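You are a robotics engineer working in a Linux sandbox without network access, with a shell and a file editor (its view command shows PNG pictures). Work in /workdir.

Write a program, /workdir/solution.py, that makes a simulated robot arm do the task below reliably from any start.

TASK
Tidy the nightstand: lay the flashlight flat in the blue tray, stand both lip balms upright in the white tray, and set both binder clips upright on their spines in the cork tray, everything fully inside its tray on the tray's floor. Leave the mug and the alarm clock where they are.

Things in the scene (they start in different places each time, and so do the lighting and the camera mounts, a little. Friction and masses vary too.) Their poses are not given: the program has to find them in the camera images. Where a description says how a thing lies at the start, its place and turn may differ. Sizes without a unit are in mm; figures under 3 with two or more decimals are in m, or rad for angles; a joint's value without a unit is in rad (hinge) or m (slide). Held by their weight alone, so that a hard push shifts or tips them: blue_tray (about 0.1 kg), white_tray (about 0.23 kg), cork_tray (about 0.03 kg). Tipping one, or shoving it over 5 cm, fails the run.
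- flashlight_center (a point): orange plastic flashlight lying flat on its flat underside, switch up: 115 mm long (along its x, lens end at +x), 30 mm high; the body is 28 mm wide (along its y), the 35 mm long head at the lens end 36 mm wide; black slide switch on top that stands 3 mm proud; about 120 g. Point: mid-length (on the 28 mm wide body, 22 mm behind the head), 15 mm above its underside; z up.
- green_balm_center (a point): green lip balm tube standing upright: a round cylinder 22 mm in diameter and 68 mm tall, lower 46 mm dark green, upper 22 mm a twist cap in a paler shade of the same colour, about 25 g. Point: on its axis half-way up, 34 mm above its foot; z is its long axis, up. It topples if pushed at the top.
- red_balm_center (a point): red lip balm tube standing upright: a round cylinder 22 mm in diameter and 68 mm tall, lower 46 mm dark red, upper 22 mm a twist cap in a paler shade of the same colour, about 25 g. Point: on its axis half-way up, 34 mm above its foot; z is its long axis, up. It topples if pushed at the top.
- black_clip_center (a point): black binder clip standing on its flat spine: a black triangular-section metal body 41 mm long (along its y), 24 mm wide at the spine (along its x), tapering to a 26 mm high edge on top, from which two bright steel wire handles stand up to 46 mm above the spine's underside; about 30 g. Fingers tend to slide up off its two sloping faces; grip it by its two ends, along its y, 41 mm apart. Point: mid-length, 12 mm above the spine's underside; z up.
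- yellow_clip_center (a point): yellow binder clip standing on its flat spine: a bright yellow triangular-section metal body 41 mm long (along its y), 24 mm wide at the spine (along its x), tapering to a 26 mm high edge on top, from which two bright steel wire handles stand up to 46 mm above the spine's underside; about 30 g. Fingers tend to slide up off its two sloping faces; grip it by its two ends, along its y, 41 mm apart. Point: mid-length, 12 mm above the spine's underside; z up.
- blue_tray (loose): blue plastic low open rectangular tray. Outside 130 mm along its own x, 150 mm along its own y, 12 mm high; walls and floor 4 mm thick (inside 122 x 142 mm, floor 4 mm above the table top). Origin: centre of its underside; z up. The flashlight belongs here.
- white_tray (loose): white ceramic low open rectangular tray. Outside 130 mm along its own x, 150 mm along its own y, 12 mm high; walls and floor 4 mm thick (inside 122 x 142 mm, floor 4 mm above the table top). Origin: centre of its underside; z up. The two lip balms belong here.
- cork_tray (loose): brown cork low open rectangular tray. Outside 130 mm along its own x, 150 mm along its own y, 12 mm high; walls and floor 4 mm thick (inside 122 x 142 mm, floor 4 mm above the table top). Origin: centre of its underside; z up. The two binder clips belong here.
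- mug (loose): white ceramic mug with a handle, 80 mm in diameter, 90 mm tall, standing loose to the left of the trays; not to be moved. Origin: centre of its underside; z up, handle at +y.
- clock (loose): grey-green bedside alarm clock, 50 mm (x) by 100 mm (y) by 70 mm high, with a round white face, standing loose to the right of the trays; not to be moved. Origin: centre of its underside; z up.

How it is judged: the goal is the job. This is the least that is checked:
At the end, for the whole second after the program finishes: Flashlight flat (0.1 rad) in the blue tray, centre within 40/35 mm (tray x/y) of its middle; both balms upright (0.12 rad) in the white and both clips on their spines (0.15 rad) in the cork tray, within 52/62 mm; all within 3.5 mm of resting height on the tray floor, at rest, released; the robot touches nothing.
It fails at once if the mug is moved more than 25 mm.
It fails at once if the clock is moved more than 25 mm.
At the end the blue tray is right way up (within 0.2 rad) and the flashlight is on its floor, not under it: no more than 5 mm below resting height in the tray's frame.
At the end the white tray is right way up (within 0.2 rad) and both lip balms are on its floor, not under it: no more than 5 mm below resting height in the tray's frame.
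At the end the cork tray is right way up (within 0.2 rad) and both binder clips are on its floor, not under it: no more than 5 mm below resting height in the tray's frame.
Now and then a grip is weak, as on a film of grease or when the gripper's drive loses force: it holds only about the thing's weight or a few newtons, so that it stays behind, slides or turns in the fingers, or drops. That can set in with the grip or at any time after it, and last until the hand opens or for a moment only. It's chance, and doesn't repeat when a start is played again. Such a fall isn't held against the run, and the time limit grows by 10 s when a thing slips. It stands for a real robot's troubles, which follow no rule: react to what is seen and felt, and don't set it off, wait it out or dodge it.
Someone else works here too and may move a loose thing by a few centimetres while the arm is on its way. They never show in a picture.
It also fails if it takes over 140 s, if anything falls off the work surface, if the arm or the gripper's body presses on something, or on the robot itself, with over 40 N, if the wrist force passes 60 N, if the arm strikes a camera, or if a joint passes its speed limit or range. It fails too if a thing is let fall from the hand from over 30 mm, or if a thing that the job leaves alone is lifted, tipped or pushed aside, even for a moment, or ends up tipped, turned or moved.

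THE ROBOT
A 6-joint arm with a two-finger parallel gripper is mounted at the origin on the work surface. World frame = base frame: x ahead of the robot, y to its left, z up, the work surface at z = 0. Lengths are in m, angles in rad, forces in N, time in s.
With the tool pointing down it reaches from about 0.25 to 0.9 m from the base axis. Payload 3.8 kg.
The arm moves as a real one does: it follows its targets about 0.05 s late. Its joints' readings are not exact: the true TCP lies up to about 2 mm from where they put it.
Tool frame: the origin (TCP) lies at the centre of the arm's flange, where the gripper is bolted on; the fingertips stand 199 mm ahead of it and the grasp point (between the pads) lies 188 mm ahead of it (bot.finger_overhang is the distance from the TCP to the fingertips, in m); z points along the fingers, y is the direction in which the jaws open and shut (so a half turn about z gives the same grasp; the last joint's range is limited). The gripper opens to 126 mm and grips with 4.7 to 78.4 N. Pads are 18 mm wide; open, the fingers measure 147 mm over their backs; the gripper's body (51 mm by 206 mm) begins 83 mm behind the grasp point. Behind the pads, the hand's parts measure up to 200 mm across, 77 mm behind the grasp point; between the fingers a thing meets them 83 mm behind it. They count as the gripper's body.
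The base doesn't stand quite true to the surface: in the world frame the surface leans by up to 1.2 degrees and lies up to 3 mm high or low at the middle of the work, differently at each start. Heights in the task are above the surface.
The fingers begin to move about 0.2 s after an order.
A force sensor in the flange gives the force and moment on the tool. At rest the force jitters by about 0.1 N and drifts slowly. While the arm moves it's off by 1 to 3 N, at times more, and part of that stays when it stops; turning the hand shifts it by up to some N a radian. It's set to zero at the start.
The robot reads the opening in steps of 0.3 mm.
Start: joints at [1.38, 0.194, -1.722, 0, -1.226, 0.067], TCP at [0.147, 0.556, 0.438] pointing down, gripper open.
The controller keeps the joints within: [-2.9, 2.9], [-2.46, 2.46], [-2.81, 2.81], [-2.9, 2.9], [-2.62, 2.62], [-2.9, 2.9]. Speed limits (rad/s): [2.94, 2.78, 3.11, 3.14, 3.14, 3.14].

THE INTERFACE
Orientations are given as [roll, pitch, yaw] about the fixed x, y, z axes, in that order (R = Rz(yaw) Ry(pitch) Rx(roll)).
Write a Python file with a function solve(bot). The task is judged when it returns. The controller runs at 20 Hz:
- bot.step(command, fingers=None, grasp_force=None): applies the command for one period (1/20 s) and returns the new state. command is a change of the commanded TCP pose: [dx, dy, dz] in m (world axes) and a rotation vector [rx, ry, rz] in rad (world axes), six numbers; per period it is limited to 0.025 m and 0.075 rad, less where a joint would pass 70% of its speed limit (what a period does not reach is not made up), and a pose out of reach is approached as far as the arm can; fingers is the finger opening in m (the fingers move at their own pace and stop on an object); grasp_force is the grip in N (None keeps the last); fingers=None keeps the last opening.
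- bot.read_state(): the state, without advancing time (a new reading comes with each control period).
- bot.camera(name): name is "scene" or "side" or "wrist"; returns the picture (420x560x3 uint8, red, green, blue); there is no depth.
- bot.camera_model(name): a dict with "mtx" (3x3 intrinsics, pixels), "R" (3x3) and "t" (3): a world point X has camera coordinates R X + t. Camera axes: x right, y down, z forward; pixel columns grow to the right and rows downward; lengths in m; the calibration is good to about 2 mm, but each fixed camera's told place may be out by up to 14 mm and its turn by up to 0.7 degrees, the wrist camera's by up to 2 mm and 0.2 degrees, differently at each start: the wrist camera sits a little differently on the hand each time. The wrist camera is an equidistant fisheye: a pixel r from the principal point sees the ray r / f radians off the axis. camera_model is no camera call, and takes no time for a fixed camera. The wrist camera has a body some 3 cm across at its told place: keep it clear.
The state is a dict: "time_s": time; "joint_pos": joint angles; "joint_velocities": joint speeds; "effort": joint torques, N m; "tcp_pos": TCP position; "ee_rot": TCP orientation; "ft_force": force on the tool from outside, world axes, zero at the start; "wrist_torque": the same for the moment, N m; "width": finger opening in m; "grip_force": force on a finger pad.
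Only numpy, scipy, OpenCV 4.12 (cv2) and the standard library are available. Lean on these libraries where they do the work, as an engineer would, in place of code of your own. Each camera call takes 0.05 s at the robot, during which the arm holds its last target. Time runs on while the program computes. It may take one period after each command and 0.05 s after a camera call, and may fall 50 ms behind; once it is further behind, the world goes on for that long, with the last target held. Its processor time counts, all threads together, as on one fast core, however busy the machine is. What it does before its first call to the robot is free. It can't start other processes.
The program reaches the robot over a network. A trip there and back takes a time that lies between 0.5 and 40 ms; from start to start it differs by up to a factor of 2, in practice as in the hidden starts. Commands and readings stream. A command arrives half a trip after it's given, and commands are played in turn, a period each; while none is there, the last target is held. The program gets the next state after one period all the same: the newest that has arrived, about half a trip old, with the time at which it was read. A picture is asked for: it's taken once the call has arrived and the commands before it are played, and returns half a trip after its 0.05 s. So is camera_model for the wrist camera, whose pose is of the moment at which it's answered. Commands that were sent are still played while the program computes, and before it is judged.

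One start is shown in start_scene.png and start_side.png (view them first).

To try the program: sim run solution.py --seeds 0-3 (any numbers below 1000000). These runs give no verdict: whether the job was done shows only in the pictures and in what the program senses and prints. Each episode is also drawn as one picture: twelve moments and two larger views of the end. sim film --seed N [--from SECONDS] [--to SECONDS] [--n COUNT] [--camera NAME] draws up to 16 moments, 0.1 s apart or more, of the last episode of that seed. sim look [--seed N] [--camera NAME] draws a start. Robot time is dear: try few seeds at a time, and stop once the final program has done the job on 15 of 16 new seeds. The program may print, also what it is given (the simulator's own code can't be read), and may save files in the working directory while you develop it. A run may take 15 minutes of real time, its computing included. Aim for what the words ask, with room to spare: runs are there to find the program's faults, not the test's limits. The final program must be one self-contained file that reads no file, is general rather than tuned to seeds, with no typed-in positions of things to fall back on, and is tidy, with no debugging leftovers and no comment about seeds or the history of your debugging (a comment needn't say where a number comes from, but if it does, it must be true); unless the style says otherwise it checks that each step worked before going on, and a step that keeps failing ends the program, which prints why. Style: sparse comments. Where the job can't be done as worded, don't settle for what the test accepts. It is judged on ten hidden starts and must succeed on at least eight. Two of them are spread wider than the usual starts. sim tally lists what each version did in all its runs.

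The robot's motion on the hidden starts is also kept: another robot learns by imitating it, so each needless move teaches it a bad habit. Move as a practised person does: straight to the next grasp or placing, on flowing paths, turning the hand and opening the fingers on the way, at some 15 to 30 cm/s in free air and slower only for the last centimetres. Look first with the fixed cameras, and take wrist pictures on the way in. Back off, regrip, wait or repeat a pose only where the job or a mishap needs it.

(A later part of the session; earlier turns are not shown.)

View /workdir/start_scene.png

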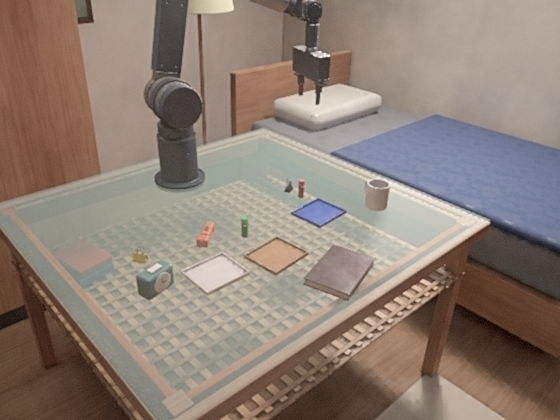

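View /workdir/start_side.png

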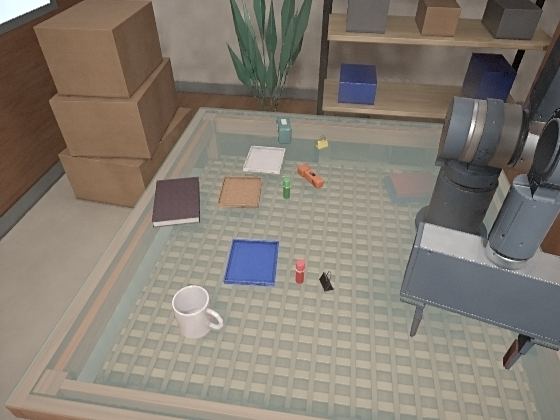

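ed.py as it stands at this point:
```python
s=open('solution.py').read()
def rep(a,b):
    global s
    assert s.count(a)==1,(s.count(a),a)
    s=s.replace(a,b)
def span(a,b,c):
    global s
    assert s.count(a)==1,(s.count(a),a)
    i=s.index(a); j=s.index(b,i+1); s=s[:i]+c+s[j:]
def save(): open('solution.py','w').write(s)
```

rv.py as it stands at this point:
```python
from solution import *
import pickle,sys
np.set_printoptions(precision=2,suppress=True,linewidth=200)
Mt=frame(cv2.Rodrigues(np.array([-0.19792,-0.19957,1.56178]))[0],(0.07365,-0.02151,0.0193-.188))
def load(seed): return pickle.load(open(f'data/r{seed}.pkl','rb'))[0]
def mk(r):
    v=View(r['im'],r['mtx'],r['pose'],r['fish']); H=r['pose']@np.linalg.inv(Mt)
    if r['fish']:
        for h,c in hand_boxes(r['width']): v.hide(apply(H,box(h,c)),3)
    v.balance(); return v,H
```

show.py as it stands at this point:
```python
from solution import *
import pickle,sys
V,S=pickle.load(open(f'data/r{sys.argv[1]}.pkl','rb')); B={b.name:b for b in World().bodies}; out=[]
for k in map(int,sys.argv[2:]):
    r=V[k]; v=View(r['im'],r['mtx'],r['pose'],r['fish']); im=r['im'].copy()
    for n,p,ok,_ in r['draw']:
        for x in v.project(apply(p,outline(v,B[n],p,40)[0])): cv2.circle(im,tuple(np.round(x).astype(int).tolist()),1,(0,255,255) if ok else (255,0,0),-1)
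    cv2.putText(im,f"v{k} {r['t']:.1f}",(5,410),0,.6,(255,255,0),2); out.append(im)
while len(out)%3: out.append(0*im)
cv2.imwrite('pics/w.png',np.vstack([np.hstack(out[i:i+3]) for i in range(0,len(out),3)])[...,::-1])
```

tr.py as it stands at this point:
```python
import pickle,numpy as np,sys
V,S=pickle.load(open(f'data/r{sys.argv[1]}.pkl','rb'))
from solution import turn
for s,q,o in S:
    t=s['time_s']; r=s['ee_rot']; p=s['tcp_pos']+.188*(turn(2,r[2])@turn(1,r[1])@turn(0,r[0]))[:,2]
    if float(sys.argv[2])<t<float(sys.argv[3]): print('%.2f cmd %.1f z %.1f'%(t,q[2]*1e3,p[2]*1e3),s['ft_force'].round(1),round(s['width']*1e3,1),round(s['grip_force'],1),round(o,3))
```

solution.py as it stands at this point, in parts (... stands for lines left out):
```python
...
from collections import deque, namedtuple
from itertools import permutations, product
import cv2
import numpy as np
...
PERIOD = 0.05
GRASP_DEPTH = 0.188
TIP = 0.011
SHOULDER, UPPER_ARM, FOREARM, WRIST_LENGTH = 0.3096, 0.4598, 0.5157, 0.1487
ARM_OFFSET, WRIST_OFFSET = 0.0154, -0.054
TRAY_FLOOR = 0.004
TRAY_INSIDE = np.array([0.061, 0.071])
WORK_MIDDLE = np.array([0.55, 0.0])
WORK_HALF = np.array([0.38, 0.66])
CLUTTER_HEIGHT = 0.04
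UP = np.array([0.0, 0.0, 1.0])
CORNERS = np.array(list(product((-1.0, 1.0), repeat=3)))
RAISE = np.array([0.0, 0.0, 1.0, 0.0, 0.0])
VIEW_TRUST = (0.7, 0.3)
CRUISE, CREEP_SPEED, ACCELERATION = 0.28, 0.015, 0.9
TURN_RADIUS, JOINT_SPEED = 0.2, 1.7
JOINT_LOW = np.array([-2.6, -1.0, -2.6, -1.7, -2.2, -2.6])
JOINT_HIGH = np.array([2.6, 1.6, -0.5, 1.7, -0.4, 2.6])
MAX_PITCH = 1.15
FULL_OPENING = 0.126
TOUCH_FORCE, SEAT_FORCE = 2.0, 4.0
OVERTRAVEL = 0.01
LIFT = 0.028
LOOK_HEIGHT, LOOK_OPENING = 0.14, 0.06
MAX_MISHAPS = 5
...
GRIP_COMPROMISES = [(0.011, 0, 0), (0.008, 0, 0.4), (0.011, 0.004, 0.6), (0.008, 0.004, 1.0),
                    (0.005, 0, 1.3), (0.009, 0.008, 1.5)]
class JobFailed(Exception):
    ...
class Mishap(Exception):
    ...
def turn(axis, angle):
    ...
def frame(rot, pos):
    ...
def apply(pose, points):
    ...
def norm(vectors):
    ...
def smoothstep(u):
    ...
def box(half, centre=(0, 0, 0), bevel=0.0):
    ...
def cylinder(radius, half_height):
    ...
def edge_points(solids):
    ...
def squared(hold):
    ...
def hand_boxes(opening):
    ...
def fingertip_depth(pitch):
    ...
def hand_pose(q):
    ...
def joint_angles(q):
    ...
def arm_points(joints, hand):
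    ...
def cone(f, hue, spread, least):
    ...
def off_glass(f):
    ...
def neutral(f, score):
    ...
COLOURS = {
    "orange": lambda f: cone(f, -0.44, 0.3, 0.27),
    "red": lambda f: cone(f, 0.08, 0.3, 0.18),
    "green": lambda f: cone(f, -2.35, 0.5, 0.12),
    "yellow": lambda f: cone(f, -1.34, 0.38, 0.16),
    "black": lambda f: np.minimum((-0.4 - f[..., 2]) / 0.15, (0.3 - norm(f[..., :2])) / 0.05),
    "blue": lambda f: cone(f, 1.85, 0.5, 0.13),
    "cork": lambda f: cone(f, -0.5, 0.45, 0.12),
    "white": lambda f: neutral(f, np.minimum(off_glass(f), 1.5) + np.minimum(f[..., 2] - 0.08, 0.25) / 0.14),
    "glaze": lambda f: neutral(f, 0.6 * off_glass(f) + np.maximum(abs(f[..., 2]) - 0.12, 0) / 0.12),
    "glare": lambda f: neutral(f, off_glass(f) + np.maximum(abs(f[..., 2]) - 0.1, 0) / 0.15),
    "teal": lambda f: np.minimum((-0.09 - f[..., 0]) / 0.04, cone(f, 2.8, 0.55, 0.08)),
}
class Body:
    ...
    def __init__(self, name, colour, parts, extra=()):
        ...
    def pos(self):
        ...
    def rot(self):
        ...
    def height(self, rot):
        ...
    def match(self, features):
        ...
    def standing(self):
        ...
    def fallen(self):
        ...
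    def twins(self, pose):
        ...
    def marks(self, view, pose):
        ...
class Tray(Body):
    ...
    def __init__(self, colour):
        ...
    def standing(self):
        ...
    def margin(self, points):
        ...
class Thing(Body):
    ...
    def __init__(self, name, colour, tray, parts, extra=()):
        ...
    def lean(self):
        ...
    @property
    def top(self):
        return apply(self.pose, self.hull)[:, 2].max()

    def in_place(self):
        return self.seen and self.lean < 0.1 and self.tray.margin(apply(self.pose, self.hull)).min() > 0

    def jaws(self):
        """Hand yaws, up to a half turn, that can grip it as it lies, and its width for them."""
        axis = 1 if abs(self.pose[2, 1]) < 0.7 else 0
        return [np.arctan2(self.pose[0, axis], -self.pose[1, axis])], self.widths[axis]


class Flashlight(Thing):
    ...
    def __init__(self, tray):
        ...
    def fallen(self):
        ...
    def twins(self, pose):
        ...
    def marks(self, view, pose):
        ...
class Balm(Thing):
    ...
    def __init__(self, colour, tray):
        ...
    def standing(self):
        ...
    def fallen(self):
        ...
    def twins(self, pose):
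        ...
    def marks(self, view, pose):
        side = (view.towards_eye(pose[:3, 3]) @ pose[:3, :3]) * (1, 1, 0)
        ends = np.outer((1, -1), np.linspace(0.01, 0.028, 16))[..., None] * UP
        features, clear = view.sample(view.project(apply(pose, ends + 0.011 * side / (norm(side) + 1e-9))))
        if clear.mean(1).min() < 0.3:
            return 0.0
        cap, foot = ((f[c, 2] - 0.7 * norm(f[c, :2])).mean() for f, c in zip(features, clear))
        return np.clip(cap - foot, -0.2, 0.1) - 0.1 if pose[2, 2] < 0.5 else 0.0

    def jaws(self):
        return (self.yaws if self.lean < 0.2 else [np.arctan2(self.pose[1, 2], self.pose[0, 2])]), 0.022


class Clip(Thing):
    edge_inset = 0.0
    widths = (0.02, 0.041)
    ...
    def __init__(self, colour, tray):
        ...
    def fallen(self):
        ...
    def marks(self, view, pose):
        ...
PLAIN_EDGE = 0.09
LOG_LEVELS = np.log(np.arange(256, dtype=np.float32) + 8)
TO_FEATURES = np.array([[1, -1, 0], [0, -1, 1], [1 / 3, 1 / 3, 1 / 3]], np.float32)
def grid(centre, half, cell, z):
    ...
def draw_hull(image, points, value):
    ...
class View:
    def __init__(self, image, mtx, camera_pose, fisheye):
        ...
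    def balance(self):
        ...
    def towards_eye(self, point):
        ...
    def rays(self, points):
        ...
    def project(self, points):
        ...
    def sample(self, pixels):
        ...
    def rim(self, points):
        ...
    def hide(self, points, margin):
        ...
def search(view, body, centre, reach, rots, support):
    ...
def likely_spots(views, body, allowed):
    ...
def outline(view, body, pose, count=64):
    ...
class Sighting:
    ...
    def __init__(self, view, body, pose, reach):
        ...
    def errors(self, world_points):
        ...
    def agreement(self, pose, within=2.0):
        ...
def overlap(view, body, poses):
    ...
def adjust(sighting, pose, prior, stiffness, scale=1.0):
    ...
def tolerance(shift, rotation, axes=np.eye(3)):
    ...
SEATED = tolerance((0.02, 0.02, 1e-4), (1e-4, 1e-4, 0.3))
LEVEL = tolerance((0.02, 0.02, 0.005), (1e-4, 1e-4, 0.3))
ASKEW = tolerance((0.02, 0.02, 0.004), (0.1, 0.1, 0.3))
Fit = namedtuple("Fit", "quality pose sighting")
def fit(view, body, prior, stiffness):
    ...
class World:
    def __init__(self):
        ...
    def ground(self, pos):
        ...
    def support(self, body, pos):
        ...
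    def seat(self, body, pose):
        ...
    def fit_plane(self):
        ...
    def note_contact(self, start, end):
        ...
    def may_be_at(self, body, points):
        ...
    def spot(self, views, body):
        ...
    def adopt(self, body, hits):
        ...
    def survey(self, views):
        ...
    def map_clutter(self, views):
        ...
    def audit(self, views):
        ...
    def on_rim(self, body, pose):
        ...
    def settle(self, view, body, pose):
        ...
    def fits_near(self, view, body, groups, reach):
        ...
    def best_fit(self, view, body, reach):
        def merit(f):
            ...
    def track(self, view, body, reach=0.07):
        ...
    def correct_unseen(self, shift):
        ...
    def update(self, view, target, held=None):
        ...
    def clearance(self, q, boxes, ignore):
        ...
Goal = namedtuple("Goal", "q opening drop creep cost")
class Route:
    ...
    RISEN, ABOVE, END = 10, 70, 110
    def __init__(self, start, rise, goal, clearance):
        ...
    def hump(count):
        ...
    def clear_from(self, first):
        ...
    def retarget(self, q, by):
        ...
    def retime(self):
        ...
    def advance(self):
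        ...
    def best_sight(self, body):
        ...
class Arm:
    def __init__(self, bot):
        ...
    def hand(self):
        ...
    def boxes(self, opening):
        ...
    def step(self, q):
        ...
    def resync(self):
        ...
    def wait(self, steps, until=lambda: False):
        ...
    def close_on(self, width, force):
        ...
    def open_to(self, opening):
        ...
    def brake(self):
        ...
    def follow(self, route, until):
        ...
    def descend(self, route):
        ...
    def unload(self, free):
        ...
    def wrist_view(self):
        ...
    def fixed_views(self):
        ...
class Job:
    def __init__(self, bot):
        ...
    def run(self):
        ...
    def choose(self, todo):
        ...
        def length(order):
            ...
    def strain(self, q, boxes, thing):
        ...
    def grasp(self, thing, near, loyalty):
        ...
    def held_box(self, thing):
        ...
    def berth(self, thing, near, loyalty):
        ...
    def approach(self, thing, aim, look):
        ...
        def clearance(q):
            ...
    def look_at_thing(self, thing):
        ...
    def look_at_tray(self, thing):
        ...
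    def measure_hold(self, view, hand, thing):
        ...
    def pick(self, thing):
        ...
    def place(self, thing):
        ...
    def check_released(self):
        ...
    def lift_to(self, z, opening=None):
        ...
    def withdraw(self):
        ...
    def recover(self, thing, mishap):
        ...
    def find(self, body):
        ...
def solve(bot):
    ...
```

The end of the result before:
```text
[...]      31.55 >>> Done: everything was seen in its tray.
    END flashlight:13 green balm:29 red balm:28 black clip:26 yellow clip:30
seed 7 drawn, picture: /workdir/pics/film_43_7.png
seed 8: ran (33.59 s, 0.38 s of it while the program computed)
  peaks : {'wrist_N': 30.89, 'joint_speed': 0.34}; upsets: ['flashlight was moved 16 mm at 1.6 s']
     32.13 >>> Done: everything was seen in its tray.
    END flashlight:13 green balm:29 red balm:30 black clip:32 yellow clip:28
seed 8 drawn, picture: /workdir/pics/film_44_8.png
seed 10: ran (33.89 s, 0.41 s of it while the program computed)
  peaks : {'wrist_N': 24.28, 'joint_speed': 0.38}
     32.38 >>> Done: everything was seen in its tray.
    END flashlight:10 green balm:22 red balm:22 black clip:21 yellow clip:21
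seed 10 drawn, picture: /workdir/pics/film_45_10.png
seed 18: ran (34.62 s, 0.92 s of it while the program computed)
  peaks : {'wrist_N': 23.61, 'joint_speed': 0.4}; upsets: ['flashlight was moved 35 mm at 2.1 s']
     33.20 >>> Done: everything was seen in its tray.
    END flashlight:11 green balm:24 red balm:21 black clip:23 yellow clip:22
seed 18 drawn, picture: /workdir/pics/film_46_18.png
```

```bash
cd /workdir; export OPENBLAS_NUM_THREADS=1; python3 - <<'E'
from ed import *
span("        side = (view.towards_eye","    def jaws(self):\n        return (self.yaws",'''        """A lying balm's cap is the paler end, set off by a silver ring."""
        side = (view.towards_eye(pose[:3, 3]) @ pose[:3, :3]) * (1, 1, 0)
        ends = np.outer((1, -1), np.linspace(0.005, 0.028, 47))[..., None] * UP
        features, clear = view.sample(view.project(apply(pose, ends + 0.011 * side / (norm(side) + 1e-9))))
        if pose[2, 2] > 0.5 or clear.mean(1).min() < 0.6:
            return 0.0
        pallor = features[..., 2] - norm(features[..., :2])
        ring = (pallor[:, 5:25] - np.maximum(pallor[:, :20], pallor[:, 10:30])).max(1)
        cap, foot = ring + 0.4 * np.median(pallor[:, 18:], axis=1)
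        return np.clip(cap - foot, -0.2, 0.1) - 0.1

''')
save()
E
python3 - <<'E'
from rv import *
B={b.name:b for b in World().bodies}
for k,r in enumerate(load(902)):
  for n,p,ok,_ in r['draw']:
    if 'balm' in n and abs(p[2,2])<.1:
      v,H=mk(r); b=B[n]; print(k,n,p[:3,2],b.marks(v,p),b.marks(v,b.twins(p)[0]))
E
cat > st.py <<'E'
from rv import *
import re
R={}; ims=[]
for sd in sys.argv[1:]:
    L=open(f'data/r{sd}.log').read().split('\n'); num=lambda s:np.array(re.findall(r'-?\d+\.?\d*',s),float)
    pl=num([l for l in L if 'plane' in l][-1].split('plane')[1])
    for l in L:
        m=re.search(r'v\d+ (.{11}) True.* at \[(.*?)\].*lv \[(.+)\]',l)
        if m: p=num(m[2]); R.setdefault(m[1],[]).append(float(m[3])-pl[0]-(p[:2]/1000-(.55,0))@pl[1:])
        m=re.search(r' q (\d\.\d+) vis',l)
        if 'False q' in l or m and float(m[1])<.62 or re.search(r' (\d\d\d|[7-9]\d)ms',l) or re.search(r'cost ([2-9]|\d\d)',l): print('  ',sd,l[:150])
    V,S=pickle.load(open(f'data/r{sd}.pkl','rb'))
    print(sd,'views',len(V),'touch',[round(num(l.split('hand-goal')[1])[2]) for l in L if 'touch=True' in l],'plane',pl)
    t=np.array([s['time_s'] for s,_,_ in S]); P=np.array([s['tcp_pos'] for s,_,_ in S]); v=norm(np.diff(P,axis=0))/np.diff(t)
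    im=np.full((200,1800,3),255,'u1'); cv2.line(im,(0,50),(1800,50),(200,200,200)); cv2.line(im,(0,125),(1800,125),(200,200,200))
    for y,c in ((v*500,(255,0,0)),((P[1:,2]-.19)*800,(0,150,0)),(np.array([q[3] for _,q,_ in S[1:]])*30+100,(0,0,255))): cv2.polylines(im,[np.c_[t[1:]*50,200-y].astype('i4')],False,c)
    ims.append(im)
for n,r in sorted(R.items()): print(n,len(r),np.median(r).round(1),np.std(r).round(1))
cv2.imwrite('pics/m.png',np.vstack(ims))
E
python3 st.py 5 6 7 8 10 18; grep -E "flashl|blue" data/r5.log | cut -c1-150
```

View /workdir/pics/m.png

```text
20 green balm [-0.01 -1.    0.  ] 0.0 -0.3
21 green balm [-0.01 -1.   -0.  ] 0.0 -0.3
22 green balm [ 0.01  1.   -0.  ] -0.3 0.0
23 green balm [-0.01 -1.    0.  ] 0.0 -0.3
24 green balm [-0.01 -1.   -0.  ] 0.0 -0.3
25 green balm [-0.01 -1.   -0.  ] 0.0 -0.3
31 red balm [ 0.28 -0.96  0.  ] 0.0 -0.3
32 red balm [ 0.28 -0.96 -0.  ] 0.0 -0.3
33 red balm [ 0.28 -0.96  0.  ] 0.0 -0.3
   5  19.57   v17 flashlight  True q 0.61 vis 0.79 at [686. 143.  19.] d [-2.9  3.3] yaw -1.49 up 1.00 lv [] 76ms
5 views 29 touch [7, 3, 12, 9, 4] plane [-1.38 -1.62 17.57]
   6  17.93   v16 blue tray   True q 0.57 vis 0.69 at [659.  36.   7.] d [-0.8  0.2] yaw -3.12 up 1.00 lv [7.5] 8ms
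   6  31.43   v26 black clip  True q 0.59 vis 1.00 at [652. 322.  18.] d [ 2.8 -1.6] yaw -3.07 up 1.00 lv [] 28ms
6 views 29 touch [9, 9, 8, 10, 9] plane [  2.73 -13.36   2.82]
   7  26.66   v22 green balm  False q 0.12 vis 0.47 at [464.  59.  37.] d [0. 0.] yaw 3.14 up 1.00 lv [] 36ms
7 views 29 touch [9, 11, 11, 9] plane [ 2.49  6.04 14.25]
8 views 29 touch [9, 10, 9, 8, 2] plane [ 0.01 -6.88 -2.02]
   10  19.57   v17 flashlight  True q 0.55 vis 0.81 at [ 631. -206.   17.] d [1.  3.6] yaw -1.52 up 1.00 lv [] 52ms
10 views 29 touch [14, 8, 8, 1, 9] plane [ -0.7  -10.5    6.68]
   18   7.67   v7 flashlight  True q 0.57 vis 0.66 at [514. 156.  21.] d [31.3  8.8] yaw 1.33 up -0.00 lv [] 272ms
   18  10.53   v9 flashlight  True q 0.96 vis 0.69 at [513. 161.  18.] d [-1.   5.9] yaw 0.92 up 1.00 lv [] 96ms
   18  13.35   v12 flashlight  True q 1.00 vis 0.53 at [512. 159.  19.] d [-0.9 -2.3] yaw 0.92 up 1.00 lv [] 140ms
   18  14.00   v13 flashlight  True q 1.00 vis 0.84 at [514. 158.  19.] d [ 2.2 -0.8] yaw 0.92 up 1.00 lv [] 116ms
   18  19.21   v16 flashlight  True q 0.89 vis 0.72 at [ 650. -257.   24.] d [ 1.6 -0. ] yaw 1.57 up 1.00 lv [] 136ms
18 views 29 touch [11, 9, 10, 3, 13] plane [ 4.35 14.59 -0.33]
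black clip  20 -2.1 2.5
blue tray   29 0.8 1.5
cork tray   30 -0.9 1.5
flashlight  26 -1.0 2.2
green balm  24 1.4 2.9
red balm    29 2.3 2.0
white tray  34 0.1 1.5
yellow clip 35 0.9 2.2
  1.89   v2 flashlight  True q 0.97 vis 0.62 at [492. 289.  14.] d [4.5 4.7] yaw -1.94 up 1.00 lv [-1.1] 28ms
  2.40   v3 flashlight  True q 0.96 vis 0.90 at [489. 292.  16.] d [-2.4  2.9] yaw -1.94 up 1.00 lv [3.9] 12ms
  3.40 PICKED flashlight w 0.0281 f 15.1
  4.67   v4 hold flashlight q 0.92 vis 0.49 [ 0.3  1.8 -1.8] [ 0.01 -0.1   0.  ] adopted [0. 0. 0.] [0. 0. 0.]
  4.67   v4 blue tray   True q 1.00 vis 0.36 at [689. 136.   7.] d [-1.3 -0.5] yaw -3.04 up 1.00 lv [] 56ms
  5.20   v5 hold flashlight q 0.86 vis 0.50 [ 0.1  1.7 -1.1] [ 0.   -0.1   0.01] adopted [0. 0. 0.] [0. 0. 0.]
  5.20   v5 blue tray   True q 1.00 vis 0.64 at [688. 138.   7.] d [-1.4  1.6] yaw -3.05 up 1.00 lv [1.3] 8ms
  6.97   v6 flashlight  True q 0.72 vis 0.81 at [691. 139.  19.] d [2.8 0. ] yaw -1.48 up 1.00 lv [-6.8] 4ms
  7.48   v7 blue tray   True q 1.00 vis 0.84 at [686. 138.   6.] d [-2.1 -0.4] yaw -3.06 up 1.00 lv [1.0] 8ms
  7.48   v7 flashlight  True q 0.85 vis 0.73 at [687. 139.  19.] d [-4.2  0.2] yaw -1.49 up 1.00 lv [-1.2] 8ms
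  7.94   v8 blue tray   True q 0.98 vis 0.77 at [687. 137.   7.] d [ 1.4 -0.1] yaw -3.06 up 1.00 lv [-1.2] 8ms
  7.94   v8 flashlight  True q 0.78 vis 1.00 at [689. 140.  20.] d [2.2 0.7] yaw -1.48 up 1.00 lv [] 36ms
 10.11   v9 blue tray   True q 1.00 vis 0.62 at [690. 136.   7.] d [ 2.3 -1.7] yaw -3.06 up 1.00 lv [1.6] 4ms
 19.57   v17 flashlight  True q 0.61 vis 0.79 at [686. 143.  19.] d [-2.9  3.3] yaw -1.49 up 1.00 lv [] 76ms
END flashlight:6 green balm:21 red balm:23 black clip:30 yellow clip:30
```

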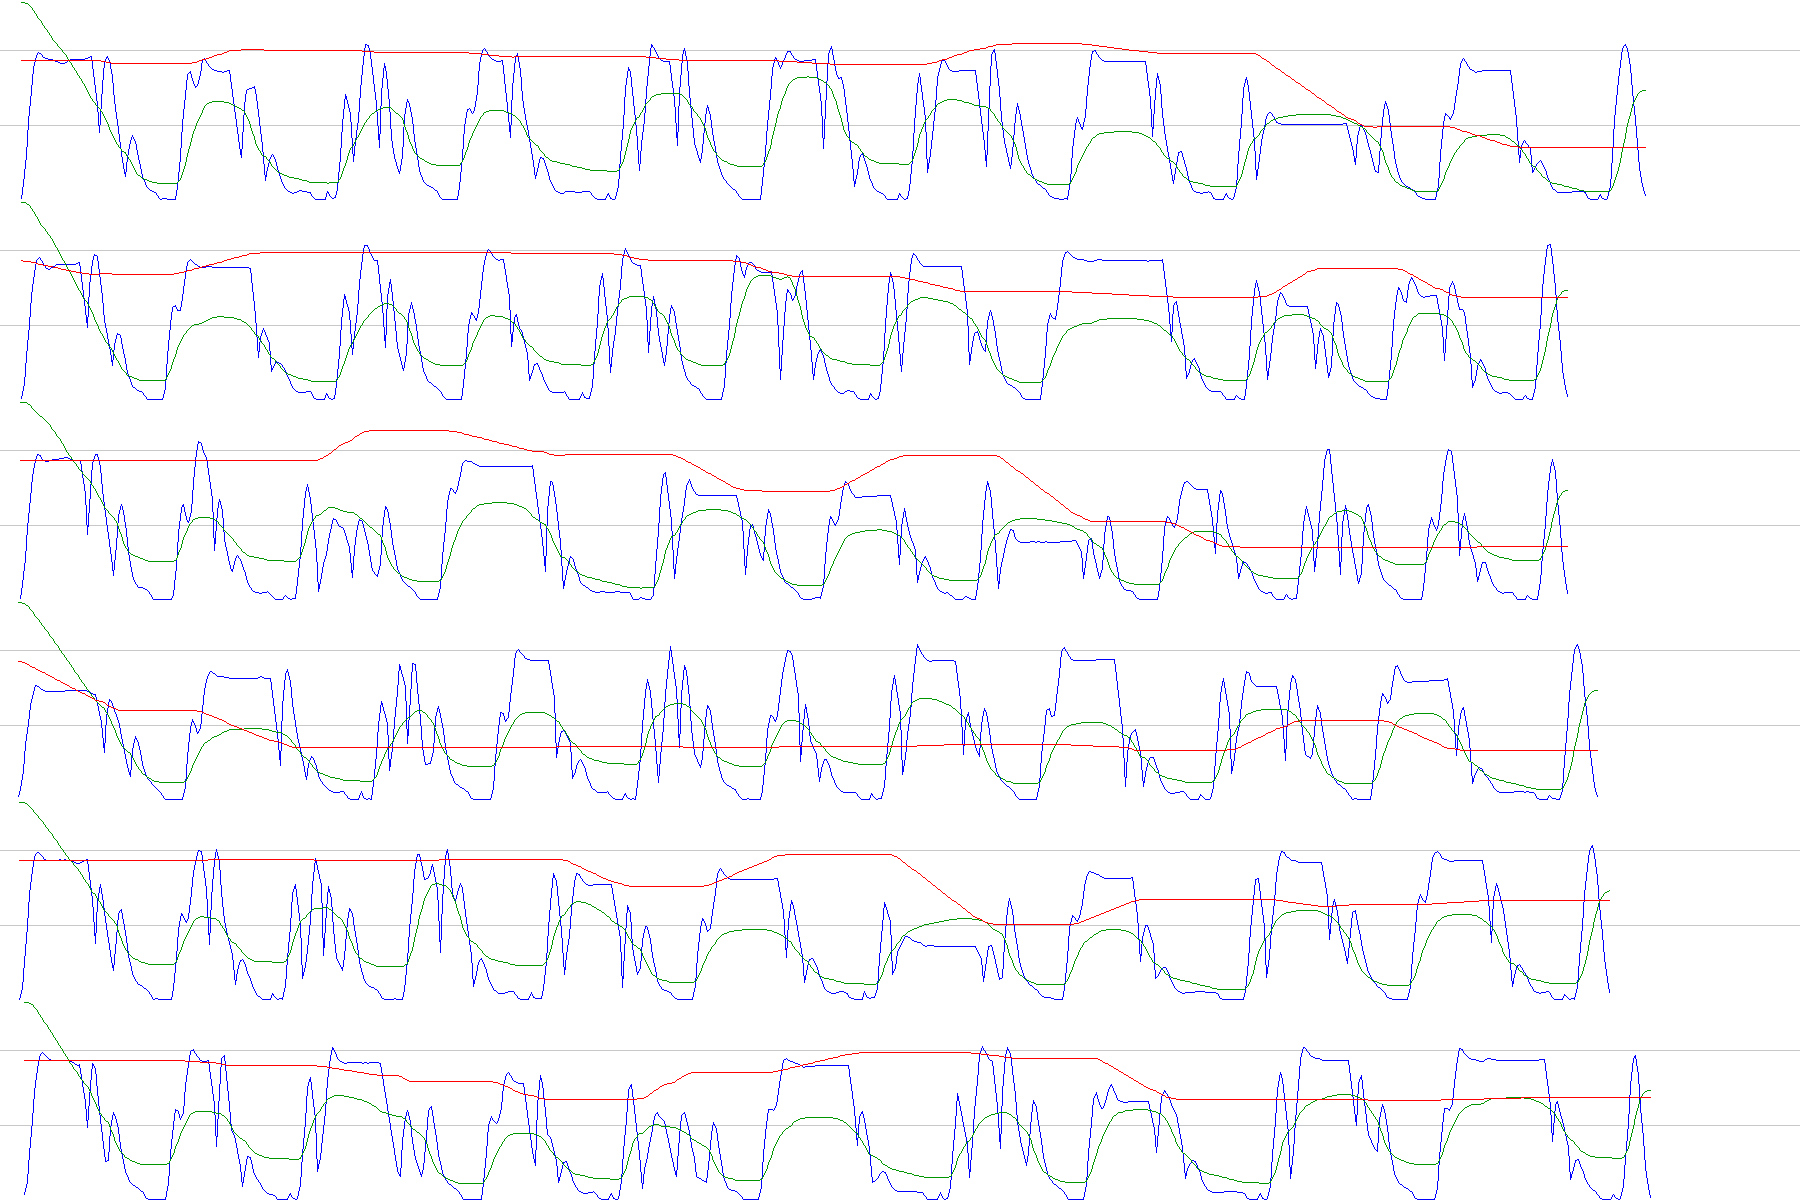

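```bash
cd /workdir; awk '$1>6 && $1<14' data/r7.log | cut -c1-200; echo; awk '$1>25' data/r8.log| cut -c1-200; echo;  awk '$1>19 && $1<25.5' data/r10.log| cut -c1-200; python3 show.py 6 16 26; cp pics/w.png pics/a.png; python3 show.py 18 7 9 16;  cp pics/w.png pics/b.png; python3 show.py 5 6 8 17; python3 -c "
import cv2,numpy as np
cv2.imwrite('pics/w.png',np.vstack([cv2.imread(f'pics/{n}.png') for n in 'abw']))"
```

View /workdir/pics/w.png

```text
  6.28   v6 black clip  True q 0.96 vis 1.00 at [395. 226.  17.] d [ 0.3 -0.2] yaw -0.83 up 1.00 lv [3.1] 4ms
  6.28   v6 red balm    True q 0.95 vis 1.00 at [512. 233.  43.] d [-0.   0.5] yaw 2.88 up 1.00 lv [7.9] 8ms
  6.94   v7 white tray  True q 1.00 vis 0.59 at [514. 199.  10.] d [ 1.8 -1.3] yaw -3.14 up 1.00 lv [3.8] 4ms
  6.94   v7 black clip  True q 0.98 vis 1.00 at [396. 226.  16.] d [ 1.1 -0.4] yaw -0.83 up 1.00 lv [3.0] 4ms
  7.51   v8 black clip  True q 0.96 vis 1.00 at [397. 226.  16.] d [0.8 0.2] yaw -0.83 up 1.00 lv [3.7] 8ms
  7.51 GOAL [0.397 0.226 0.024 2.309 0.   ] open 0.063 cost 0.62
  8.26 DESCEND touch=False hand-goal [-0.358  1.727  2.261] loads [-0.4  0.4  0.4  0.2 -0.1 -0.2  0.  -0. ] q [0.397 0.226 0.024 2.309 0.   ] plane [ 1.356  2.022 14.581]
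  8.66 PICKED black clip w 0.0409 f 10.0
 10.72   v9 hold black clip q 0.79 vis 0.61 [0.1 0.4 0.1] [-0.   -0.04  0.  ] adopted [0. 0. 0.] [0. 0. 0.]
 10.72   v9 blue tray   True q 0.97 vis 0.61 at [572.   6.   9.] d [-2.7  0.3] yaw -3.13 up 1.00 lv [4.3] 36ms
 10.72   v9 flashlight  True q 0.96 vis 0.76 at [ 469. -180.   15.] d [ 2.2 -6.5] yaw -0.73 up 1.00 lv [1.6] 36ms
 10.72   v9 cork tray   True q 0.95 vis 0.34 at [ 664. -191.    7.] d [ 2.2 -6.7] yaw 3.07 up 1.00 lv [] 32ms
 11.17   v10 hold black clip q 0.79 vis 0.61 [ 0.3  0.4 -0.3] [ 0.   -0.04  0.  ] adopted [0. 0. 0.] [0. 0. 0.]
 11.17   v10 cork tray   True q 0.91 vis 0.52 at [ 665. -192.    7.] d [ 1.1 -0.9] yaw 3.08 up 1.00 lv [] 4ms
 11.17 GOAL [ 0.667 -0.161  0.016  1.507 -0.003] open 0.061 cost 0.52
 12.57 DESCEND touch=False hand-goal [0.077 0.572 1.663] loads [0.9 0.6 0.7 1.  0.9 0.7 0.8 0.7] q [ 0.667 -0.161  0.016  1.507 -0.003] plane [ 2.723  4.149 10.994]
 13.38   v11 black clip  True q 0.70 vis 1.00 at [ 667. -161.   17.] d [-0.2  0.7] yaw -1.63 up 1.00 lv [] 32ms

 25.60   v22 cork tray   True q 0.95 vis 0.61 at [623. 263.   6.] d [-2.3 -1.1] yaw 3.05 up 1.00 lv [] 4ms
 25.60   v22 yellow clip True q 0.94 vis 1.00 at [621. 232.  16.] d [-2.1 -3.2] yaw -1.69 up 1.00 lv [2.4] 8ms
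 25.60   v22 black clip  True q 0.95 vis 1.00 at [435.  36.  13.] d [-0.9 -0.4] yaw -0.68 up 1.00 lv [-4.7] 4ms
 26.16   v23 black clip  True q 0.96 vis 1.00 at [436.  37.  13.] d [0.9 0.4] yaw -0.67 up 1.00 lv [-3.9] 8ms
 26.16 GOAL [ 0.436  0.037  0.021 -0.669  0.   ] open 0.063 cost 0.11
 26.91 DESCEND touch=False hand-goal [ 1.063 -0.18   2.227] loads [-0.1 -0.8  0.2  0.4  0.3  0.3  0.   0.1] q [ 0.436  0.037  0.021 -0.669  0.   ] plane [ 0.146 -6.541 -1.636]
 27.31 PICKED black clip w 0.0409 f 10.0
 29.02   v24 hold black clip q 0.82 vis 0.64 [0.7 0.6 0.1] [ 0.   -0.08 -0.  ] adopted [0. 0. 0.] [0. 0. 0.]
 29.02   v24 yellow clip True q 0.91 vis 1.00 at [623. 235.  15.] d [1.9 2.9] yaw -1.68 up 1.00 lv [4.8] 8ms
 29.02   v24 cork tray   True q 0.93 vis 0.67 at [625. 264.   5.] d [1.7 1.2] yaw 3.04 up 1.00 lv [-2.5] 8ms
 29.34   v25 hold black clip q 0.73 vis 0.62 [0.8 0.5 0.2] [-0.   -0.09  0.  ] adopted [0. 0. 0.] [0. 0. 0.]
 29.34   v25 yellow clip True q 0.97 vis 1.00 at [622. 234.  15.] d [-0.9 -0.5] yaw -1.69 up 1.00 lv [0.8] 4ms
 29.34   v25 cork tray   True q 0.89 vis 0.83 at [625. 264.   5.] d [ 0.2 -0.1] yaw 3.04 up 1.00 lv [-0.3] 8ms
 29.34 GOAL [ 0.628  0.293  0.014 -1.667 -0.002] open 0.061 cost 0.31
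 30.74 DESCEND touch=True hand-goal [ 0.054 -0.024  1.588] loads [ 1.5  1.2  1.1  0.9  1.2  1.2  8.  16.4] q [ 0.628  0.293  0.016 -1.667 -0.002] plane [ 0.014 -6.875 -2.015]
 32.01   v26 cork tray   True q 0.83 vis 0.92 at [626. 264.   4.] d [0.8 0.3] yaw 3.04 up 1.00 lv [-3.9] 8ms
 32.01   v26 yellow clip True q 0.75 vis 1.00 at [622. 234.  15.] d [ 0.5 -0.4] yaw -1.66 up 1.00 lv [] 8ms
 32.01   v26 black clip  True q 0.64 vis 1.00 at [629. 290.  14.] d [ 1.  -3.9] yaw -1.61 up 1.00 lv [] 32ms
 32.13 >>> Done: everything was seen in its tray.
END flashlight:13 green balm:29 red balm:30 black clip:32 yellow clip:28

 19.57   v17 blue tray   True q 1.00 vis 0.64 at [ 629. -210.    4.] d [-0.2  3.2] yaw 3.10 up 1.00 lv [-2.0] 4ms
 19.57   v17 flashlight  True q 0.55 vis 0.81 at [ 631. -206.   17.] d [1.  3.6] yaw -1.52 up 1.00 lv [] 52ms
 19.57   v17 yellow clip True q 0.95 vis 1.00 at [ 436. -241.   12.] d [-1.2  2.7] yaw -0.81 up 1.00 lv [1.1] 4ms
 19.94   v18 blue tray   True q 1.00 vis 0.70 at [ 630. -210.    4.] d [ 1.  -0.5] yaw 3.10 up 1.00 lv [-1.8] 8ms
 19.94   v18 flashlight  True q 0.79 vis 0.95 at [ 629. -206.   17.] d [-1.9 -0.1] yaw -1.61 up 1.00 lv [] 8ms
 19.94   v18 yellow clip True q 0.95 vis 1.00 at [ 437. -240.   12.] d [1.3 0.6] yaw -0.81 up 1.00 lv [1.8] 8ms
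 19.94 GOAL [ 0.437 -0.24   0.02  -0.813  0.   ] open 0.063 cost 0.03
 20.74 DESCEND touch=False hand-goal [ 0.085 -1.203  1.807] loads [-0.3  0.1  0.6  0.5  0.3 -0.2  0.1  0. ] q [ 0.437 -0.24   0.02  -0.813  0.   ] plane [ -0.003 -11.214   5.649]
 21.14 PICKED yellow clip w 0.0409 f 10.0
 22.71   v19 hold yellow clip q 0.92 vis 0.66 [ 1.1 -0.2  0.3] [-0.   -0.03  0.  ] adopted [0. 0. 0.] [0. 0. 0.]
 22.71   v19 flashlight  True q 0.93 vis 0.61 at [ 628. -208.   17.] d [-1.2 -1.7] yaw -1.61 up 1.00 lv [] 4ms
 22.71   v19 cork tray   True q 0.94 vis 0.83 at [614.  14.   5.] d [ 1.  -1.8] yaw -3.12 up 1.00 lv [-4.3] 4ms
 23.02   v20 hold yellow clip q 0.89 vis 0.66 [ 1.4 -0.7 -0.2] [ 0.   -0.02  0.  ] adopted [0. 0. 0.] [0. 0. 0.]
 23.02   v20 cork tray   True q 0.87 vis 0.86 at [614.  15.   5.] d [-0.5  1.3] yaw -3.11 up 1.00 lv [0.7] 8ms
 23.02 GOAL [ 0.587  0.014  0.014  0.033 -0.002] open 0.061 cost -0.05
 24.42 DESCEND touch=True hand-goal [ 0.629 -0.089  1.233] loads [ 0.8  1.1  0.5  0.6  1.1  1.  10.5 15.9] q [ 0.587  0.014  0.016  0.033 -0.002] plane [ -0.215 -11.436   5.755]
 25.23   v21 cork tray   True q 0.84 vis 0.86 at [613.  23.   5.] d [-0.8  7.6] yaw 3.13 up 1.00 lv [-2.9] 4ms
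 25.23   v21 yellow clip True q 0.83 vis 0.98 at [587.  24.  15.] d [-0.3  9.6] yaw 0.02 up 1.00 lv [1.5] 8ms
```

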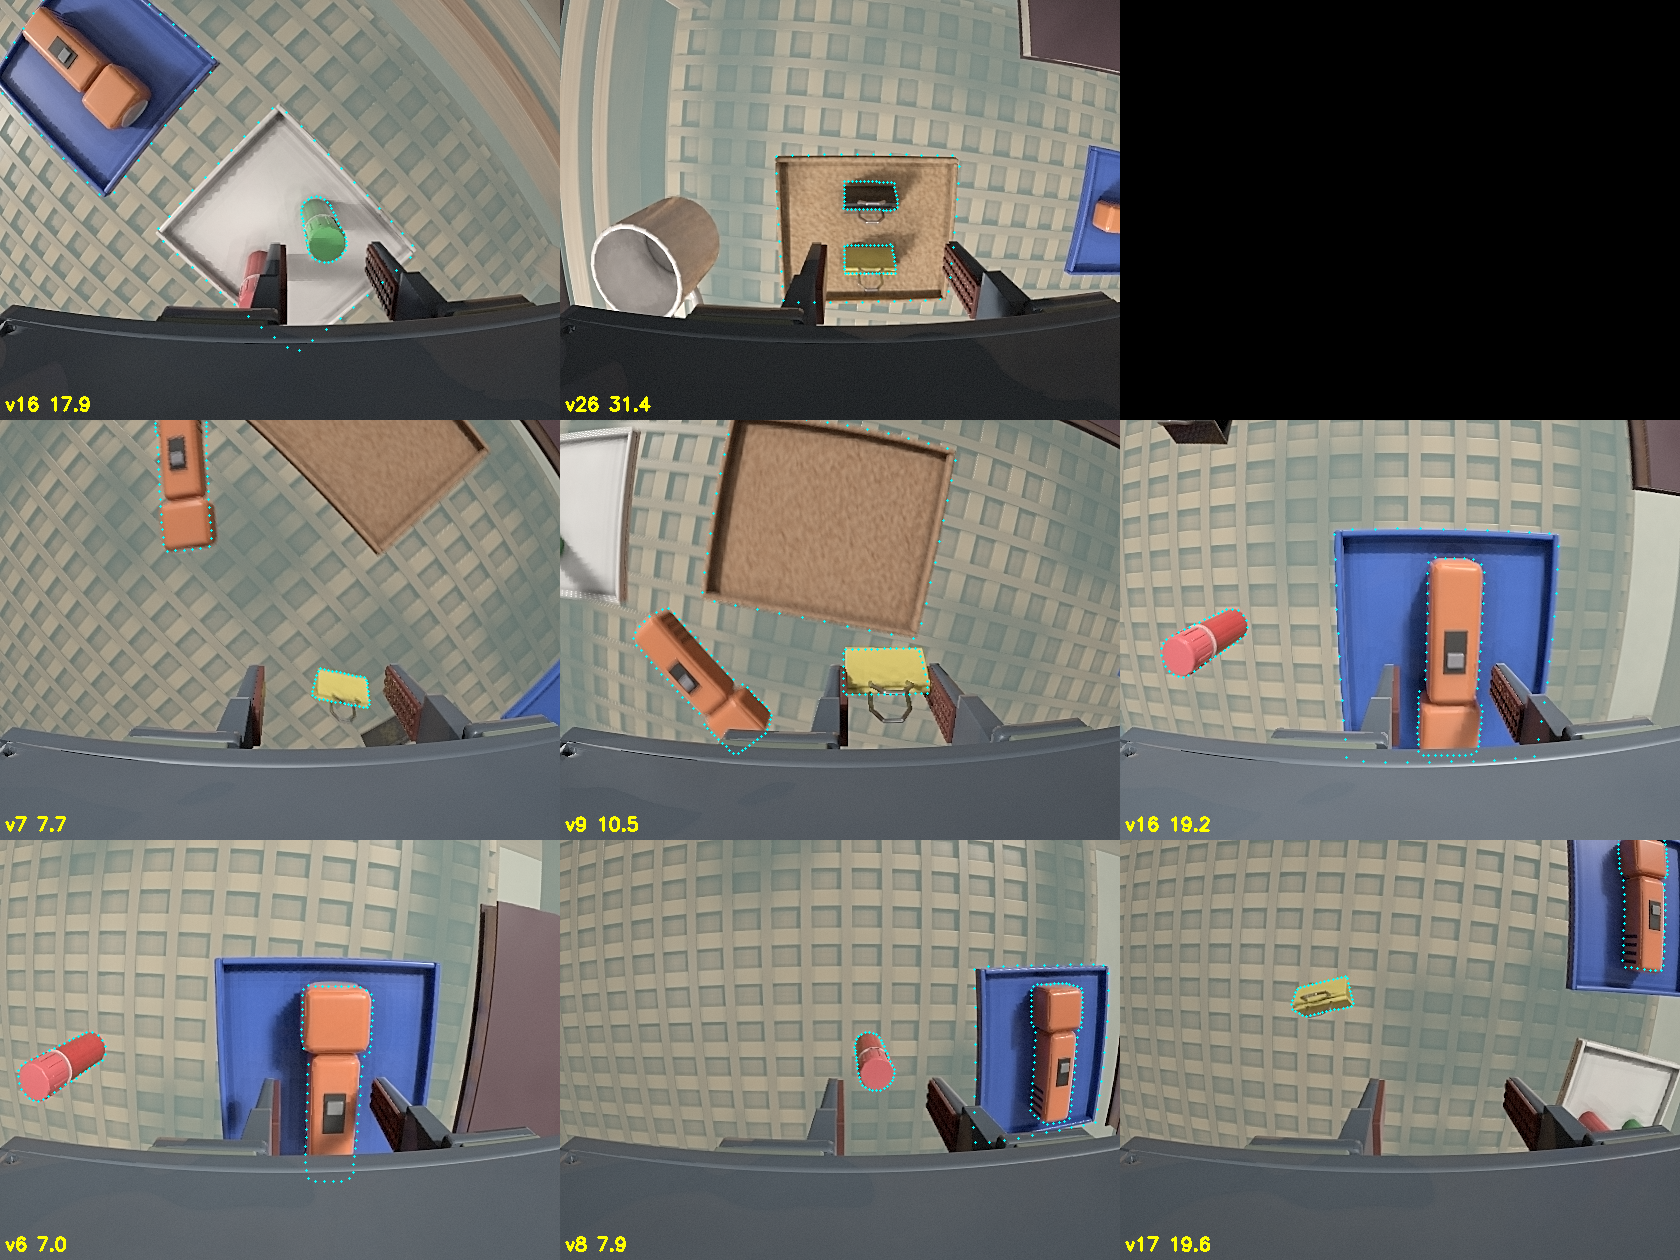

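```bash
cd /workdir; python3 tr.py 10 22.9 25.1; echo; python3 tr.py 7 11.3 12.9; grep -E "touch=True|PICK" data/r5.log data/r18.log | cut -c1-150; sim film --seed 10 --from 23.6 --to 25.1 --n 12 --camera wrist
```

```text
22.91 cmd 56.2 z 67.3 [3.  3.  0.4] 40.9 4.5 0.0
22.96 cmd 50.2 z 61.0 [ 3.5  3.  -0.1] 40.9 4.5 0.0
23.07 cmd 45.2 z 49.2 [ 2.2  2.6 -0.6] 40.9 4.5 0.0
23.12 cmd 41.2 z 47.2 [2.3 1.9 0.1] 40.9 4.5 0.0
23.17 cmd 37.9 z 45.0 [3.4 2.  0.6] 40.9 4.5 0.0
23.22 cmd 35.1 z 42.1 [ 2.8  2.2 -0.1] 40.9 4.5 0.0
23.27 cmd 32.9 z 38.8 [ 2.7  2.  -0.3] 40.9 4.5 0.0
23.32 cmd 31.0 z 35.7 [2.5 2.1 0.3] 40.9 4.5 0.0
23.37 cmd 29.4 z 33.1 [ 2.4  2.2 -0.5] 40.9 4.5 0.0
23.42 cmd 28.2 z 31.0 [2.6 2.5 0. ] 40.9 4.5 0.0
23.47 cmd 27.1 z 29.5 [ 2.5  2.1 -0.1] 40.9 4.5 0.0
23.52 cmd 26.3 z 28.4 [ 2.6  2.4 -0.1] 40.9 4.5 0.0
23.57 cmd 25.5 z 27.5 [3.1 2.4 0.1] 40.9 4.5 0.0
23.62 cmd 24.7 z 26.8 [2.9 2.3 0.2] 40.9 4.5 0.0
23.67 cmd 24.0 z 26.2 [ 2.8  2.4 -0.2] 40.9 4.5 0.0
23.72 cmd 23.2 z 25.4 [ 3.   2.7 -0.5] 40.9 4.5 0.0
23.77 cmd 22.5 z 24.7 [2.9 2.3 0.4] 40.9 4.5 0.0
23.82 cmd 21.7 z 23.9 [2.8 2.1 0.5] 40.9 4.5 0.0
23.87 cmd 21.0 z 23.1 [2.5 2.2 0.7] 40.9 4.5 0.0
23.92 cmd 20.2 z 22.3 [2.9 2.4 0.7] 40.9 4.5 0.0
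23.97 cmd 19.5 z 21.5 [2.4 2.7 0.8] 40.9 4.5 0.0
24.02 cmd 18.7 z 20.7 [2.6 2.3 0.8] 40.9 4.5 0.0
24.07 cmd 18.0 z 19.9 [2.4 2.  0.8] 40.9 4.5 0.0
24.12 cmd 17.2 z 19.1 [2.8 2.5 1.1] 40.9 4.5 0.0
24.17 cmd 16.5 z 18.3 [2.9 2.3 0.5] 40.9 4.5 0.0
24.22 cmd 15.7 z 17.5 [2.9 2.2 0.6] 40.9 4.5 0.0
24.27 cmd 15.0 z 16.8 [3.  2.  1.1] 40.9 4.5 0.0
24.32 cmd 14.2 z 16.0 [3.  1.8 1. ] 40.9 4.5 0.0
24.37 cmd 14.0 z 15.4 [ 1.9  2.1 10.5] 40.9 8.0 0.0
24.42 cmd 15.5 z 15.3 [ 2.3  2.3 15.9] 40.9 8.7 0.0
24.47 cmd 15.5 z 15.3 [ 2.4  2.  15.6] 40.9 8.0 0.061
24.52 cmd 15.5 z 15.3 [ 2.4  1.8 15.2] 40.9 8.0 0.061
24.57 cmd 15.5 z 15.3 [ 2.4  2.  15.5] 40.9 8.0 0.061
24.62 cmd 15.5 z 15.3 [ 2.3  1.9 15.5] 40.9 8.0 0.061
24.67 cmd 15.5 z 15.3 [ 3.7 -4.5 15.2] 43.4 7.4 0.061
24.72 cmd 15.5 z 15.3 [ 3.8 -4.1 15.8] 51.5 7.7 0.061
24.77 cmd 15.5 z 15.3 [ 3.7 -3.8 16.3] 57.7 7.8 0.061
24.82 cmd 17.8 z 15.3 [ 3.6 -3.8 16.1] 59.6 7.9 0.061
24.87 cmd 22.3 z 15.3 [ 4.1 -3.5 14.6] 60.5 7.2 0.061
24.92 cmd 29.0 z 16.1 [ 2.7  2.4 -1.6] 60.8 0.0 0.061
24.97 cmd 38.0 z 19.8 [ 3.3  2.6 -2. ] 60.8 0.0 0.061
25.02 cmd 49.3 z 26.7 [ 2.4  2.4 -1.4] 60.8 0.0 0.061
25.07 cmd 61.2 z 36.6 [ 2.2  2.5 -2. ] 60.8 0.0 0.061

11.32 cmd 44.3 z 53.8 [0.1 0.  1. ] 40.9 5.5 0.0
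11.37 cmd 40.8 z 50.2 [-0.3  0.7 -0.1] 40.9 5.5 0.0
11.42 cmd 37.9 z 45.9 [-0.7  0.3 -0.4] 40.9 5.5 0.0
11.47 cmd 35.5 z 41.9 [-0.1  0.6 -0.6] 40.9 5.5 0.0
11.52 cmd 33.5 z 38.6 [-0.4  0.6 -0.9] 40.9 5.5 0.0
11.57 cmd 31.9 z 36.1 [-0.7 -0.1 -0.9] 40.9 5.5 0.0
11.62 cmd 30.6 z 34.4 [0. 0. 0.] 40.9 5.5 0.0
11.67 cmd 29.5 z 32.9 [-0.4  0.4 -0.2] 40.9 5.5 0.0
11.72 cmd 28.6 z 31.6 [-0.4  0.   0.2] 40.9 5.5 0.0
11.77 cmd 27.8 z 30.6 [-0.4 -0.6 -0.2] 40.9 5.5 0.0
11.82 cmd 27.1 z 29.6 [-0.6  0.7 -0.2] 40.9 5.5 0.0
11.87 cmd 26.3 z 28.8 [-1.   0.7 -0.3] 40.9 5.5 0.0
11.92 cmd 25.6 z 28.1 [-0.3  0.7 -0. ] 40.9 5.5 0.0
11.97 cmd 24.8 z 27.3 [-0.2  0.7 -0.4] 40.9 5.5 0.0
12.02 cmd 24.1 z 26.5 [-0.3  0.6 -0.4] 40.9 5.5 0.0
12.07 cmd 23.3 z 25.7 [-0.4  0.1  0.7] 40.9 5.5 0.0
12.12 cmd 22.6 z 24.9 [-0.1  0.6  0.9] 40.9 5.5 0.0
12.17 cmd 21.8 z 24.1 [0.1 0.4 0.8] 40.9 5.5 0.0
12.22 cmd 21.1 z 23.3 [0.5 0.4 0.9] 40.9 5.5 0.0
12.27 cmd 20.3 z 22.5 [0.3 0.4 0.6] 40.9 5.5 0.0
12.32 cmd 19.6 z 21.7 [0.1 0.3 0.7] 40.9 5.5 0.0
12.37 cmd 18.8 z 20.9 [-0.5  0.6  1. ] 40.9 5.5 0.0
12.42 cmd 18.1 z 20.1 [-0.3  0.5  0.9] 40.9 5.5 0.0
12.47 cmd 17.3 z 19.4 [-0.7  0.5  0.7] 40.9 5.5 0.0
12.52 cmd 16.6 z 18.6 [-0.5  0.6  0.8] 40.9 5.5 0.0
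12.57 cmd 16.2 z 17.9 [-0.3  0.8  0.7] 40.9 5.5 0.0
12.62 cmd 16.2 z 17.2 [-0.   0.9  0.6] 40.9 5.5 0.061
12.67 cmd 16.2 z 17.2 [-1.3  1.5  8. ] 40.9 10.0 0.061
12.72 cmd 16.2 z 17.1 [-1.3  1.5  7.6] 40.9 10.0 0.061
12.77 cmd 16.2 z 17.2 [-1.4  1.7  7.3] 40.9 10.0 0.061
12.82 cmd 16.2 z 17.0 [-0.5  1.  -0.2] 43.4 0.0 0.061
12.87 cmd 16.2 z 17.1 [-0.   1.1  0.7] 51.5 0.0 0.061
data/r5.log:  3.40 PICKED flashlight w 0.0281 f 15.1
data/r5.log:  6.30 DESCEND touch=True hand-goal [0.087 0.863 6.745] loads [-0.5 -0.5 -0.9 -0.7 -0.6 -0.5 18.3 22.4] q [ 0.688  0.143  0.024  1.659 -0.
data/r5.log:  9.04 PICKED red balm w 0.0215 f 8.1
data/r5.log: 11.92 DESCEND touch=True hand-goal [0.5   0.472 3.1  ] loads [ 1.   1.6  1.6  1.7  1.   4.3 17.1 17.9] q [ 0.677 -0.061  0.039  1.451 -0.
data/r5.log: 15.11 PICKED green balm w 0.0215 f 10.0
data/r5.log: 17.74 DESCEND touch=True hand-goal [ 0.641  0.205 11.888] loads [ 0.2  0.2 -0.1 -0.2 -0.3 -0.   9.4 15.5] q [ 0.734 -0.068  0.047  1.193 
data/r5.log: 21.25 PICKED yellow clip w 0.0409 f 9.7
data/r5.log: 24.27 DESCEND touch=True hand-goal [ 0.032 -0.304  9.362] loads [-0.3 -0.3  0.  -0.2 -0.2  0.5 10.7 18. ] q [ 0.651 -0.314  0.019  1.553 
data/r5.log: 28.62 PICKED black clip w 0.0409 f 9.8
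data/r5.log: 31.75 DESCEND touch=True hand-goal [0.489 0.432 4.388] loads [ 0.8  1.1  0.8  1.2  1.   0.7  5.1 17.9] q [ 0.649 -0.257  0.013 -1.586 -0.
data/r18.log:  3.22 PICKED green balm w 0.0215 f 10.0
data/r18.log:  5.55 DESCEND touch=True hand-goal [ 1.249  0.215 11.229] loads [ 0.  -0.2  0.   0.2  0.  -0.1 14.4 19.6] q [ 0.586  0.312  0.053  1.135
data/r18.log:  9.53 PICKED yellow clip w 0.0409 f 9.6
data/r18.log: 11.97 DESCEND touch=True hand-goal [0.765 0.029 8.931] loads [ 0.5  0.7 -0.   0.2  0.1  0.1 15.1 19. ] q [ 0.612  0.094  0.029  0.027 -0
data/r18.log: 15.07 PICKED flashlight w 0.0278 f 14.4
data/r18.log: 18.55 DESCEND touch=True hand-goal [ 0.211  1.016 10.348] loads [-0.3 -0.  -0.5 -0.6 -0.5 -0.1 20.4 23.5] q [ 0.648 -0.262  0.031  1.578
data/r18.log: 21.57 PICKED black clip w 0.0409 f 9.6
data/r18.log: 24.95 DESCEND touch=True hand-goal [0.653 0.179 2.921] loads [ 0.9  1.1  0.9  1.4  1.7  1.4 13.5 19. ] q [ 0.666  0.096  0.024  0.029 -0
data/r18.log: 28.59 PICKED red balm w 0.0215 f 10.0
data/r18.log: 32.02 DESCEND touch=True hand-goal [ 0.819  1.096 12.553] loads [-0.3 -0.5 -0.1 -0.7  0.4  0.   9.2 14.7] q [ 0.64   0.317  0.055  0.09 
picture: /workdir/pics/part_0_10.png
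```

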